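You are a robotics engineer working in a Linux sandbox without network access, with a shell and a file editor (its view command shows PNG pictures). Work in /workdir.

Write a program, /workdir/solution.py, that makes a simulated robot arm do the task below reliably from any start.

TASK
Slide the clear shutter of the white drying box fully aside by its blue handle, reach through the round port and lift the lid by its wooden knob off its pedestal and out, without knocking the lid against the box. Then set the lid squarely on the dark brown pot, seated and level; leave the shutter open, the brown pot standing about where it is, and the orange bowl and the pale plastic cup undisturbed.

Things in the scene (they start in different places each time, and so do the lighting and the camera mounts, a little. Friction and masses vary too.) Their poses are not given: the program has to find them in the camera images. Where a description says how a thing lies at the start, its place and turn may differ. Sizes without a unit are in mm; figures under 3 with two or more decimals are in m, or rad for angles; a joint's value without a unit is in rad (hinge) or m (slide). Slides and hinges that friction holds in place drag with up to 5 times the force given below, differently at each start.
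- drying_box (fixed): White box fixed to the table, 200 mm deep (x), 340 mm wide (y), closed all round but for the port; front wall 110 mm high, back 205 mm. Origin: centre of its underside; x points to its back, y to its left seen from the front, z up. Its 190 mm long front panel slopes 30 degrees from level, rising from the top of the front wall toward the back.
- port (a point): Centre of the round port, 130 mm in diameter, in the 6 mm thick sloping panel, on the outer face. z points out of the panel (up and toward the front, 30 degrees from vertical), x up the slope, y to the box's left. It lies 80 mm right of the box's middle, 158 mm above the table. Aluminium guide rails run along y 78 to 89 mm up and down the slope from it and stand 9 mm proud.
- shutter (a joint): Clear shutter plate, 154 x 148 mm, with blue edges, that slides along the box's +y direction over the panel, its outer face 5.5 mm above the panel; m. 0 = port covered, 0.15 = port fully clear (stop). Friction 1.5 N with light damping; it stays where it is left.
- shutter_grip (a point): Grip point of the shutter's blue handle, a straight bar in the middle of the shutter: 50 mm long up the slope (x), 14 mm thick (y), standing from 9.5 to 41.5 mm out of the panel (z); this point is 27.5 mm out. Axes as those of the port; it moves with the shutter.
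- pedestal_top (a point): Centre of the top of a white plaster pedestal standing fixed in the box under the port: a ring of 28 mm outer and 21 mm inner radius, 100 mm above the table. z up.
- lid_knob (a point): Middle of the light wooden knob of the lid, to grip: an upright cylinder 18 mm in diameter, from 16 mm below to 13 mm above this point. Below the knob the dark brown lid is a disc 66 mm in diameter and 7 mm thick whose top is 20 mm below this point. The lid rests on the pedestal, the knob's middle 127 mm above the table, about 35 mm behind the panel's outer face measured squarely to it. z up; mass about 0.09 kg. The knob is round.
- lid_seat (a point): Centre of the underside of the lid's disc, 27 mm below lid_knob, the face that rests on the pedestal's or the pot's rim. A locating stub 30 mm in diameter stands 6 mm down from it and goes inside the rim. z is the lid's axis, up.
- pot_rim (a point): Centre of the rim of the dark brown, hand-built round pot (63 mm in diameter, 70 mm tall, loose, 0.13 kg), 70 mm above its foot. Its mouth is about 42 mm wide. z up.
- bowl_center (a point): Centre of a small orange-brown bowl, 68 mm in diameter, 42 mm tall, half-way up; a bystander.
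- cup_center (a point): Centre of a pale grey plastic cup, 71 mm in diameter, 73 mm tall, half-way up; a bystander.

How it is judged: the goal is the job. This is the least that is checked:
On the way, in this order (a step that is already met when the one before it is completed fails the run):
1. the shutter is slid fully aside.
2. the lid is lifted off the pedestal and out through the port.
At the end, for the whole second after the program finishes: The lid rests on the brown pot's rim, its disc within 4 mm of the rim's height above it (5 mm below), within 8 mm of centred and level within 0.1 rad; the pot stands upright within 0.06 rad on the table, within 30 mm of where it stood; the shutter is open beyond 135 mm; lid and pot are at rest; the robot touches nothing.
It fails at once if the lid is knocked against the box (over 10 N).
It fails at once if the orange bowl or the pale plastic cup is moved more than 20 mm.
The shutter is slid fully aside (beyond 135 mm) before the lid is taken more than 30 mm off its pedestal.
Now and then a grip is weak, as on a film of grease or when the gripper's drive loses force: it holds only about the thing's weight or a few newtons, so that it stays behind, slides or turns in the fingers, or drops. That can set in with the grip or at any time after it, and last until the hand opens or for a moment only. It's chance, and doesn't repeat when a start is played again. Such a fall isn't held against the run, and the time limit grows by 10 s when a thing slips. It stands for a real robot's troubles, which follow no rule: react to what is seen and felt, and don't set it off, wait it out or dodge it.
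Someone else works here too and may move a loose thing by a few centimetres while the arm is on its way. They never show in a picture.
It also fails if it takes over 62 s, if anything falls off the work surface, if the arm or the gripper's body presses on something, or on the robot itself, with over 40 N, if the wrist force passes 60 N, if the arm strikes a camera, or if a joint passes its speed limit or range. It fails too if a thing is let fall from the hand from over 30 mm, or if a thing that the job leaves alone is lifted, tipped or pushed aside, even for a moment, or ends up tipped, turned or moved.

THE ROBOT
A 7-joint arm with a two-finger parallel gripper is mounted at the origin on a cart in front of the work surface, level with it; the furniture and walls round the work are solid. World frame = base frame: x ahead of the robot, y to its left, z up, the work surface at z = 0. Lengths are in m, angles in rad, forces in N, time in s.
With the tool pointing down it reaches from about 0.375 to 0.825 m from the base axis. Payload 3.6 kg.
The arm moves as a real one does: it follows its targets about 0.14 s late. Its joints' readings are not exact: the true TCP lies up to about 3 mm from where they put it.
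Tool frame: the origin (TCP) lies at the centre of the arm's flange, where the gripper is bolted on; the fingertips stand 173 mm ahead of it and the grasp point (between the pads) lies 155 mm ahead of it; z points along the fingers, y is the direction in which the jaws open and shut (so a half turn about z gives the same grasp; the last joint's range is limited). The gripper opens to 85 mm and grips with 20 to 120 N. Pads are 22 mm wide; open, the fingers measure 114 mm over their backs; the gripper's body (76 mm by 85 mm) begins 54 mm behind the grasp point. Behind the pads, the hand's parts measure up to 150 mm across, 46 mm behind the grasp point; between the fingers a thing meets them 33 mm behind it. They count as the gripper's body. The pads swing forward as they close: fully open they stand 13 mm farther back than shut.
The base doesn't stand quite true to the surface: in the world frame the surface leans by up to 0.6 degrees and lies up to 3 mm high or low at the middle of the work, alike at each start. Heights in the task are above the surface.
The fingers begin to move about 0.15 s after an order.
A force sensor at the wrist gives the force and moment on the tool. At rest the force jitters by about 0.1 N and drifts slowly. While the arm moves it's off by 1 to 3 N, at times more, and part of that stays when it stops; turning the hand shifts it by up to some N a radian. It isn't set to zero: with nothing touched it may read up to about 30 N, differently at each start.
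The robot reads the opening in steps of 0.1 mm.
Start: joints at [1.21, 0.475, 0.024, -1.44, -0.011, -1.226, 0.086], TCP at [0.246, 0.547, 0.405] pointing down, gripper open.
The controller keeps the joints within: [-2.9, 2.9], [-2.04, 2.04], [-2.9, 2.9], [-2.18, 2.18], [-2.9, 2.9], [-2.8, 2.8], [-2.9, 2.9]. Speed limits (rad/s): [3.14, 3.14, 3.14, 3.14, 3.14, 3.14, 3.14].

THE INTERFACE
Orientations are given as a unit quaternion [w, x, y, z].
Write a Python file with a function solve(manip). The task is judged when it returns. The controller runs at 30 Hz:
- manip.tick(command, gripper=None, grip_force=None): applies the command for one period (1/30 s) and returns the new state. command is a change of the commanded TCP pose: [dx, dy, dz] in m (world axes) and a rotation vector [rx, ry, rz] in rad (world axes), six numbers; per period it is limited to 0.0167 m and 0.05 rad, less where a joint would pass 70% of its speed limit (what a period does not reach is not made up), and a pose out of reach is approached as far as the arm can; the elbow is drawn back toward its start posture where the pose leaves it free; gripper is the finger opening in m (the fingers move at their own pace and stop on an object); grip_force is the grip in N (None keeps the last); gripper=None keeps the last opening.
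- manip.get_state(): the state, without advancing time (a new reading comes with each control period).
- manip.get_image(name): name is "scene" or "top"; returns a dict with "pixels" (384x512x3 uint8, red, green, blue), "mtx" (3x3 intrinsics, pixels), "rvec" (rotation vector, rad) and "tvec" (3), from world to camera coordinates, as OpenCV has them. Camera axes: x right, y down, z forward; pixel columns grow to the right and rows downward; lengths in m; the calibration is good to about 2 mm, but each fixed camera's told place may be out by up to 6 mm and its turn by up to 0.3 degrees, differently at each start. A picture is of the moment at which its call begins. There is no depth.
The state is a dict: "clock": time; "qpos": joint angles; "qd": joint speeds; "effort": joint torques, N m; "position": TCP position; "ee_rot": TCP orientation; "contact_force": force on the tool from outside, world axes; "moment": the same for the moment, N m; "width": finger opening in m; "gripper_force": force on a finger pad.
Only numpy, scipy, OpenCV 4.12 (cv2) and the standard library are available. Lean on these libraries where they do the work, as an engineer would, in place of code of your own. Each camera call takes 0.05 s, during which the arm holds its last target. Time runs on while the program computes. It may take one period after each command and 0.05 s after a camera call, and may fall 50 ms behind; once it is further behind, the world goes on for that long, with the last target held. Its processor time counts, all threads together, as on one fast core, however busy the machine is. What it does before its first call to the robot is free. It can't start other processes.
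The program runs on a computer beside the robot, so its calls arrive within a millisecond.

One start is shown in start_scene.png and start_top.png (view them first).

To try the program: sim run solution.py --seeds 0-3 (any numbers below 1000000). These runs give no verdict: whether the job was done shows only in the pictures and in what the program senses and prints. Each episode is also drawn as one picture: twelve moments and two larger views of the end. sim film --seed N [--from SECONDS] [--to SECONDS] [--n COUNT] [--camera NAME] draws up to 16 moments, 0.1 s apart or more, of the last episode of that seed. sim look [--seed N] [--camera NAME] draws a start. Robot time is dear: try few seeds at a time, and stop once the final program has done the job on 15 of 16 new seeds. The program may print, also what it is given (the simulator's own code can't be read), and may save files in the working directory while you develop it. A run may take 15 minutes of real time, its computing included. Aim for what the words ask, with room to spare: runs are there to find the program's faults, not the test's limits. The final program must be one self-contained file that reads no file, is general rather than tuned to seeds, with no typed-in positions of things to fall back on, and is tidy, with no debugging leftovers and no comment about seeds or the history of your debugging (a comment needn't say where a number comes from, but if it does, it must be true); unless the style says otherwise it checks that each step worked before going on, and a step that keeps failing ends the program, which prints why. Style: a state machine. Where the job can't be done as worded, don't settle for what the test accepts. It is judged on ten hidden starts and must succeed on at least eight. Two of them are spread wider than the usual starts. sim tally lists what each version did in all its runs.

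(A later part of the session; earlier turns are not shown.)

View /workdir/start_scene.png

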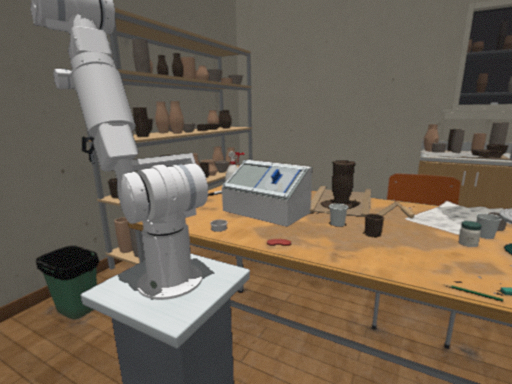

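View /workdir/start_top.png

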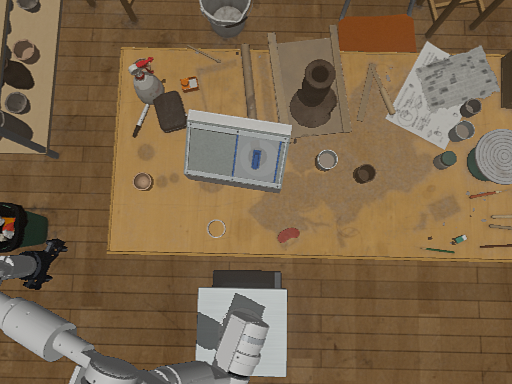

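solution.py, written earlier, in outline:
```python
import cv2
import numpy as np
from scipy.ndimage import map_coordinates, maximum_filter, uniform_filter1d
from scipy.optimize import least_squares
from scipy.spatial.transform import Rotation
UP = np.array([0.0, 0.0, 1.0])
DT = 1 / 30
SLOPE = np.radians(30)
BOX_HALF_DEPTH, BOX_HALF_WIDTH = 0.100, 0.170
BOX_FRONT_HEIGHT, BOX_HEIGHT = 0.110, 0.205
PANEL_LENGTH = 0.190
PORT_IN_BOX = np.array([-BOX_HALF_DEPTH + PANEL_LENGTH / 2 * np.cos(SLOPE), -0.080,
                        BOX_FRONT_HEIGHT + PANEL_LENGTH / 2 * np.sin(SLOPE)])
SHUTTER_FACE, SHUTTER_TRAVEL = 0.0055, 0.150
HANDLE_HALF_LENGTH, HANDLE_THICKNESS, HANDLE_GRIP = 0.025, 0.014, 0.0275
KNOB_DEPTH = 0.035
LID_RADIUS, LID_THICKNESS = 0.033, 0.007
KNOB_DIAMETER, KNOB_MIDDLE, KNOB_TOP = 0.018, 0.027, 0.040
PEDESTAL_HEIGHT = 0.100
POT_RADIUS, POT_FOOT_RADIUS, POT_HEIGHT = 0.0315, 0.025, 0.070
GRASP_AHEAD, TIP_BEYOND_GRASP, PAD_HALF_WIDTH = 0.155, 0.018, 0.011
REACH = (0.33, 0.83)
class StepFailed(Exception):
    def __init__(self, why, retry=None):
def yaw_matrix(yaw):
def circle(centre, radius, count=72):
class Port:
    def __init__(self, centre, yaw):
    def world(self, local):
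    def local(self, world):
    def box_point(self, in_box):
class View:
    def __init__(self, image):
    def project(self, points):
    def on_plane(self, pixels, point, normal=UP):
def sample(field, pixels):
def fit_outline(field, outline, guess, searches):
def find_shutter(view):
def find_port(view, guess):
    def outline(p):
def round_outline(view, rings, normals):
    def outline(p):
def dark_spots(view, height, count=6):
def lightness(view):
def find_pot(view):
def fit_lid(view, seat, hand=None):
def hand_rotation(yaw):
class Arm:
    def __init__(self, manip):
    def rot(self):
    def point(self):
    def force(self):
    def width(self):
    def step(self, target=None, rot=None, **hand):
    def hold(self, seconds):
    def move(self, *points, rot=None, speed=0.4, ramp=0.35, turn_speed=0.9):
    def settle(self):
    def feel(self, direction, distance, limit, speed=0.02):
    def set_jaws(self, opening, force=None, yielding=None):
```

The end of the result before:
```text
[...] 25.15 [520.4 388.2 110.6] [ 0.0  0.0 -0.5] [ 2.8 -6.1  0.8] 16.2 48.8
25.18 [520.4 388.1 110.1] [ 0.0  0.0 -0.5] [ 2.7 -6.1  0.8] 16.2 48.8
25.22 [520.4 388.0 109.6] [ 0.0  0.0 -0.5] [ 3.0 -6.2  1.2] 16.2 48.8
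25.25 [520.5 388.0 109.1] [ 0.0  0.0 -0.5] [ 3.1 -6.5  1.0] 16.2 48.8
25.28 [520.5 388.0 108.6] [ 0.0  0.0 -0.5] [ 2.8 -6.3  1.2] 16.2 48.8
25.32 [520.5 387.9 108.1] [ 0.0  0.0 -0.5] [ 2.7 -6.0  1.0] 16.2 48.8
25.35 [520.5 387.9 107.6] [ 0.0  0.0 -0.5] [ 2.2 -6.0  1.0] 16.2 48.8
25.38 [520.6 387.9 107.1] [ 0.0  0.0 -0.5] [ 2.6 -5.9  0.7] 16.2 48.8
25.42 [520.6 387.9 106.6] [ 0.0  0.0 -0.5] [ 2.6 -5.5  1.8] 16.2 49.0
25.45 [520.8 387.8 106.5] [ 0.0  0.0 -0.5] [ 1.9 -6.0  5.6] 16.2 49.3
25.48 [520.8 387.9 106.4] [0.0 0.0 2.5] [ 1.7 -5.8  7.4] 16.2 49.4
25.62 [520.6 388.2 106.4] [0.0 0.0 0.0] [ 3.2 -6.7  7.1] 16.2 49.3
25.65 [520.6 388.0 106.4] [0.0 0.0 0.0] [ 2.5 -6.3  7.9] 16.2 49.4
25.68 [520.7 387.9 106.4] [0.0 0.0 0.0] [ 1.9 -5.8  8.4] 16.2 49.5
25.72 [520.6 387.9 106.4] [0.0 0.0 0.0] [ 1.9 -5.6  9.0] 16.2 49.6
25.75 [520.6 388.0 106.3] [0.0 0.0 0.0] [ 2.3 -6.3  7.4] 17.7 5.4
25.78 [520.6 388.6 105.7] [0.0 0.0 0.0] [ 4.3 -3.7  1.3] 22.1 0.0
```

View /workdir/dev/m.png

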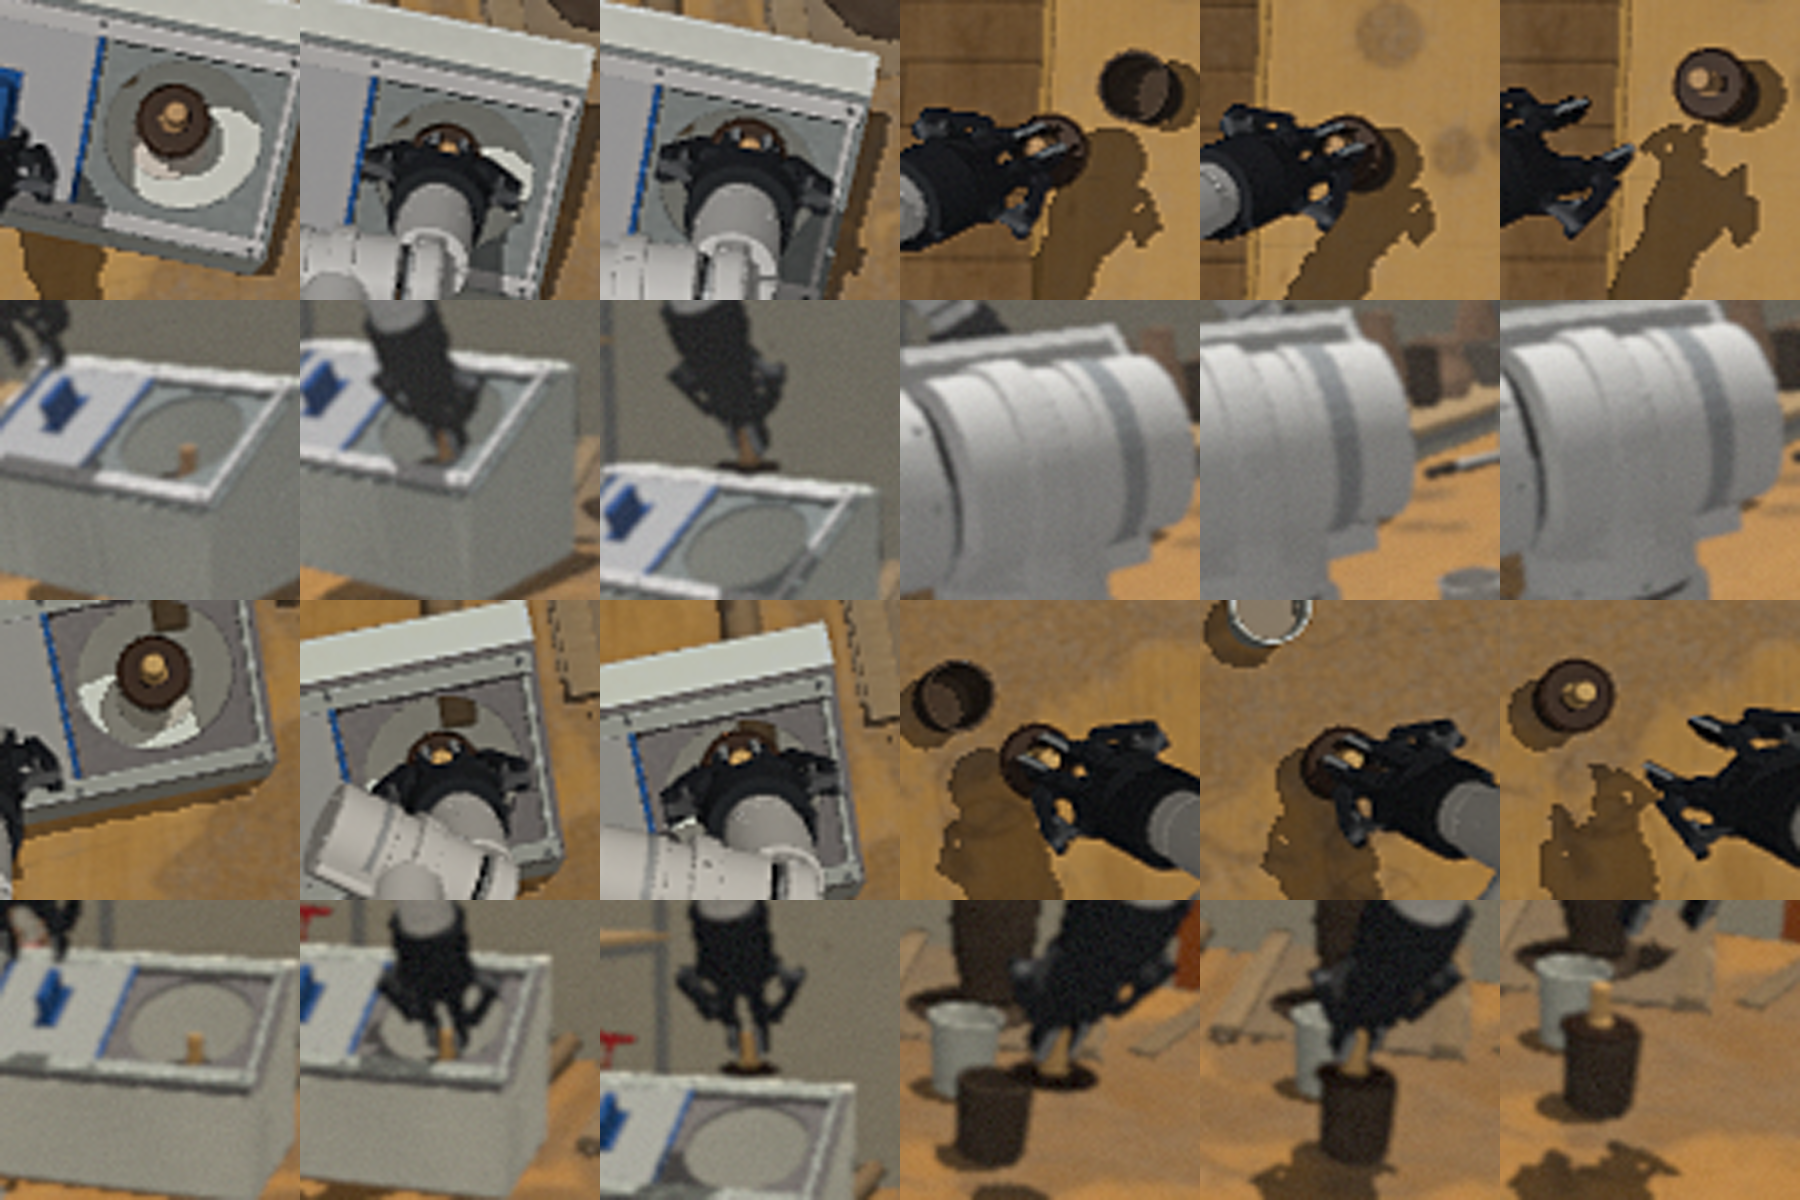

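```bash
cd /workdir; cat > dev/kin.py <<'E'
import sys,pickle,itertools; sys.path.insert(0,'.')
from solution import *
np.set_printoptions(precision=3,suppress=True,linewidth=170)
S=[]
for k in (0,1):
    s=pickle.load(open(f'data/s{k}.pkl','rb'))['states']; q=np.array([a['qpos'] for a in s]); print(q.min(0),q.max(0)); S+=s[::12]
    if k==0:
      for a in s[::30]: print(round(a['clock'],1),a['qpos'],a['position'])
Q=np.array([a['qpos'] for a in S]);P=np.array([a['position'] for a in S]);Z=Rotation.from_quat([a['ee_rot'] for a in S],scalar_first=True).apply(UP)
best=[]
for sg in itertools.product([1,-1],repeat=5):
    sg=(1,)+sg; R=Rotation.identity(len(Q)); Rs=[]
    for i,ax in enumerate('zyzyzy'): R=R*Rotation.from_euler(ax,sg[i]*Q[:,i]); Rs.append(R.as_matrix())
    best.append((abs(R.apply(UP)-Z).mean(),sg,Rs))
e,sg,Rs=min(best,key=lambda b:b[0]);print(e,sg)
A=np.stack([np.tile(UP,(len(Q),1)),Rs[1][:,:,2],Rs[3][:,:,2],Rs[5][:,:,2],Rs[2][:,:,0],Rs[3][:,:,0]],-1).reshape(-1,6)
x=np.linalg.lstsq(A,P.ravel(),rcond=None)[0];print(x,abs(A@x-P.ravel()).max())
E
python3 dev/kin.py
```

```text
[ 0.173  0.032 -0.601 -2.108 -0.428 -1.292  0.084] [ 1.261  0.8    0.026 -1.296  0.144 -0.178  1.986]
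0.1 [ 1.208  0.476  0.026 -1.444 -0.011 -1.225  0.084] [0.245 0.547 0.403]
1.1 [ 1.127  0.153 -0.236 -1.787 -0.106 -1.045  0.282] [0.324 0.318 0.459]
2.1 [ 0.658  0.127 -0.595 -2.01  -0.05  -0.555  0.184] [ 0.419 -0.022  0.412]
3.1 [ 0.612  0.267 -0.595 -2.108  0.05  -0.304  0.223] [ 0.425 -0.028  0.341]
4.1 [ 0.558  0.28  -0.556 -2.106  0.076 -0.282  0.192] [ 0.431 -0.033  0.334]
5.1 [ 0.418  0.363 -0.43  -2.106  0.137 -0.192  0.123] [ 0.453 -0.035  0.295]
6.1 [ 0.427  0.352 -0.443 -2.101  0.131 -0.208  0.127] [ 0.451 -0.038  0.301]
7.1 [ 0.419  0.35  -0.442 -2.084  0.128 -0.225  0.124] [ 0.456 -0.039  0.306]
8.1 [ 0.373  0.366 -0.415 -2.001  0.126 -0.287  0.114] [ 0.485 -0.044  0.32 ]
9.2 [ 0.36   0.371 -0.403 -1.981  0.109 -0.303  0.128] [ 0.493 -0.045  0.323]
10.2 [ 0.668  0.462 -0.535 -1.914  0.048 -0.339  0.396] [0.513 0.056 0.324]
11.2 [ 0.698  0.474 -0.535 -1.903  0.009 -0.348  0.467] [0.516 0.072 0.324]
12.2 [ 0.714  0.482 -0.532 -1.893 -0.029 -0.364  0.527] [0.519 0.082 0.324]
13.2 [ 0.773  0.391 -0.56  -1.911 -0.087 -0.423  0.568] [0.497 0.085 0.36 ]
14.3 [ 0.441  0.268 -0.443 -1.979 -0.023 -0.407  0.266] [ 0.474 -0.035  0.371]
15.3 [ 0.213  0.43  -0.277 -1.97   0.095 -0.237  0.102] [ 0.516 -0.061  0.292]
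16.3 [ 0.174  0.482 -0.245 -1.958  0.11  -0.195  0.086] [ 0.529 -0.066  0.269]
17.4 [ 0.211  0.361 -0.296 -1.93   0.071 -0.344  0.103] [ 0.513 -0.071  0.335]
18.5 [ 0.329  0.261 -0.351 -1.87  -0.069 -0.513  0.305] [ 0.506 -0.047  0.405]
19.5 [ 1.129  0.402 -0.526 -1.781 -0.389 -0.83   1.424] [0.447 0.256 0.407]
20.5 [ 1.261  0.677 -0.349 -1.296 -0.315 -1.292  1.835] [0.402 0.501 0.404]
21.5 [ 1.245  0.798 -0.307 -1.448 -0.343 -1.056  1.964] [0.403 0.502 0.27 ]
22.5 [ 1.228  0.789 -0.276 -1.456 -0.366 -1.056  1.981] [0.402 0.502 0.269]
23.6 [ 1.149  0.774 -0.268 -1.49  -0.396 -1.007  1.936] [0.438 0.467 0.267]
24.6 [ 1.093  0.784 -0.266 -1.516 -0.417 -0.948  1.915] [0.464 0.441 0.253]
25.7 [ 1.09   0.799 -0.26  -1.526 -0.427 -0.928  1.931] [0.464 0.441 0.24 ]
26.7 [ 1.103  0.737 -0.244 -1.49  -0.423 -1.032  1.913] [0.453 0.451 0.289]
[-1.088  0.019 -0.6   -2.074 -0.07  -1.366 -2.027] [ 1.211  0.605  0.195 -1.439  0.7   -0.287  0.118]
1.1118207962477667e-16 (1, 1, 1, -1, 1, -1)
[ 0.401  0.44   0.487  0.107 -0.001  0.107] 0.07035349520964482
```

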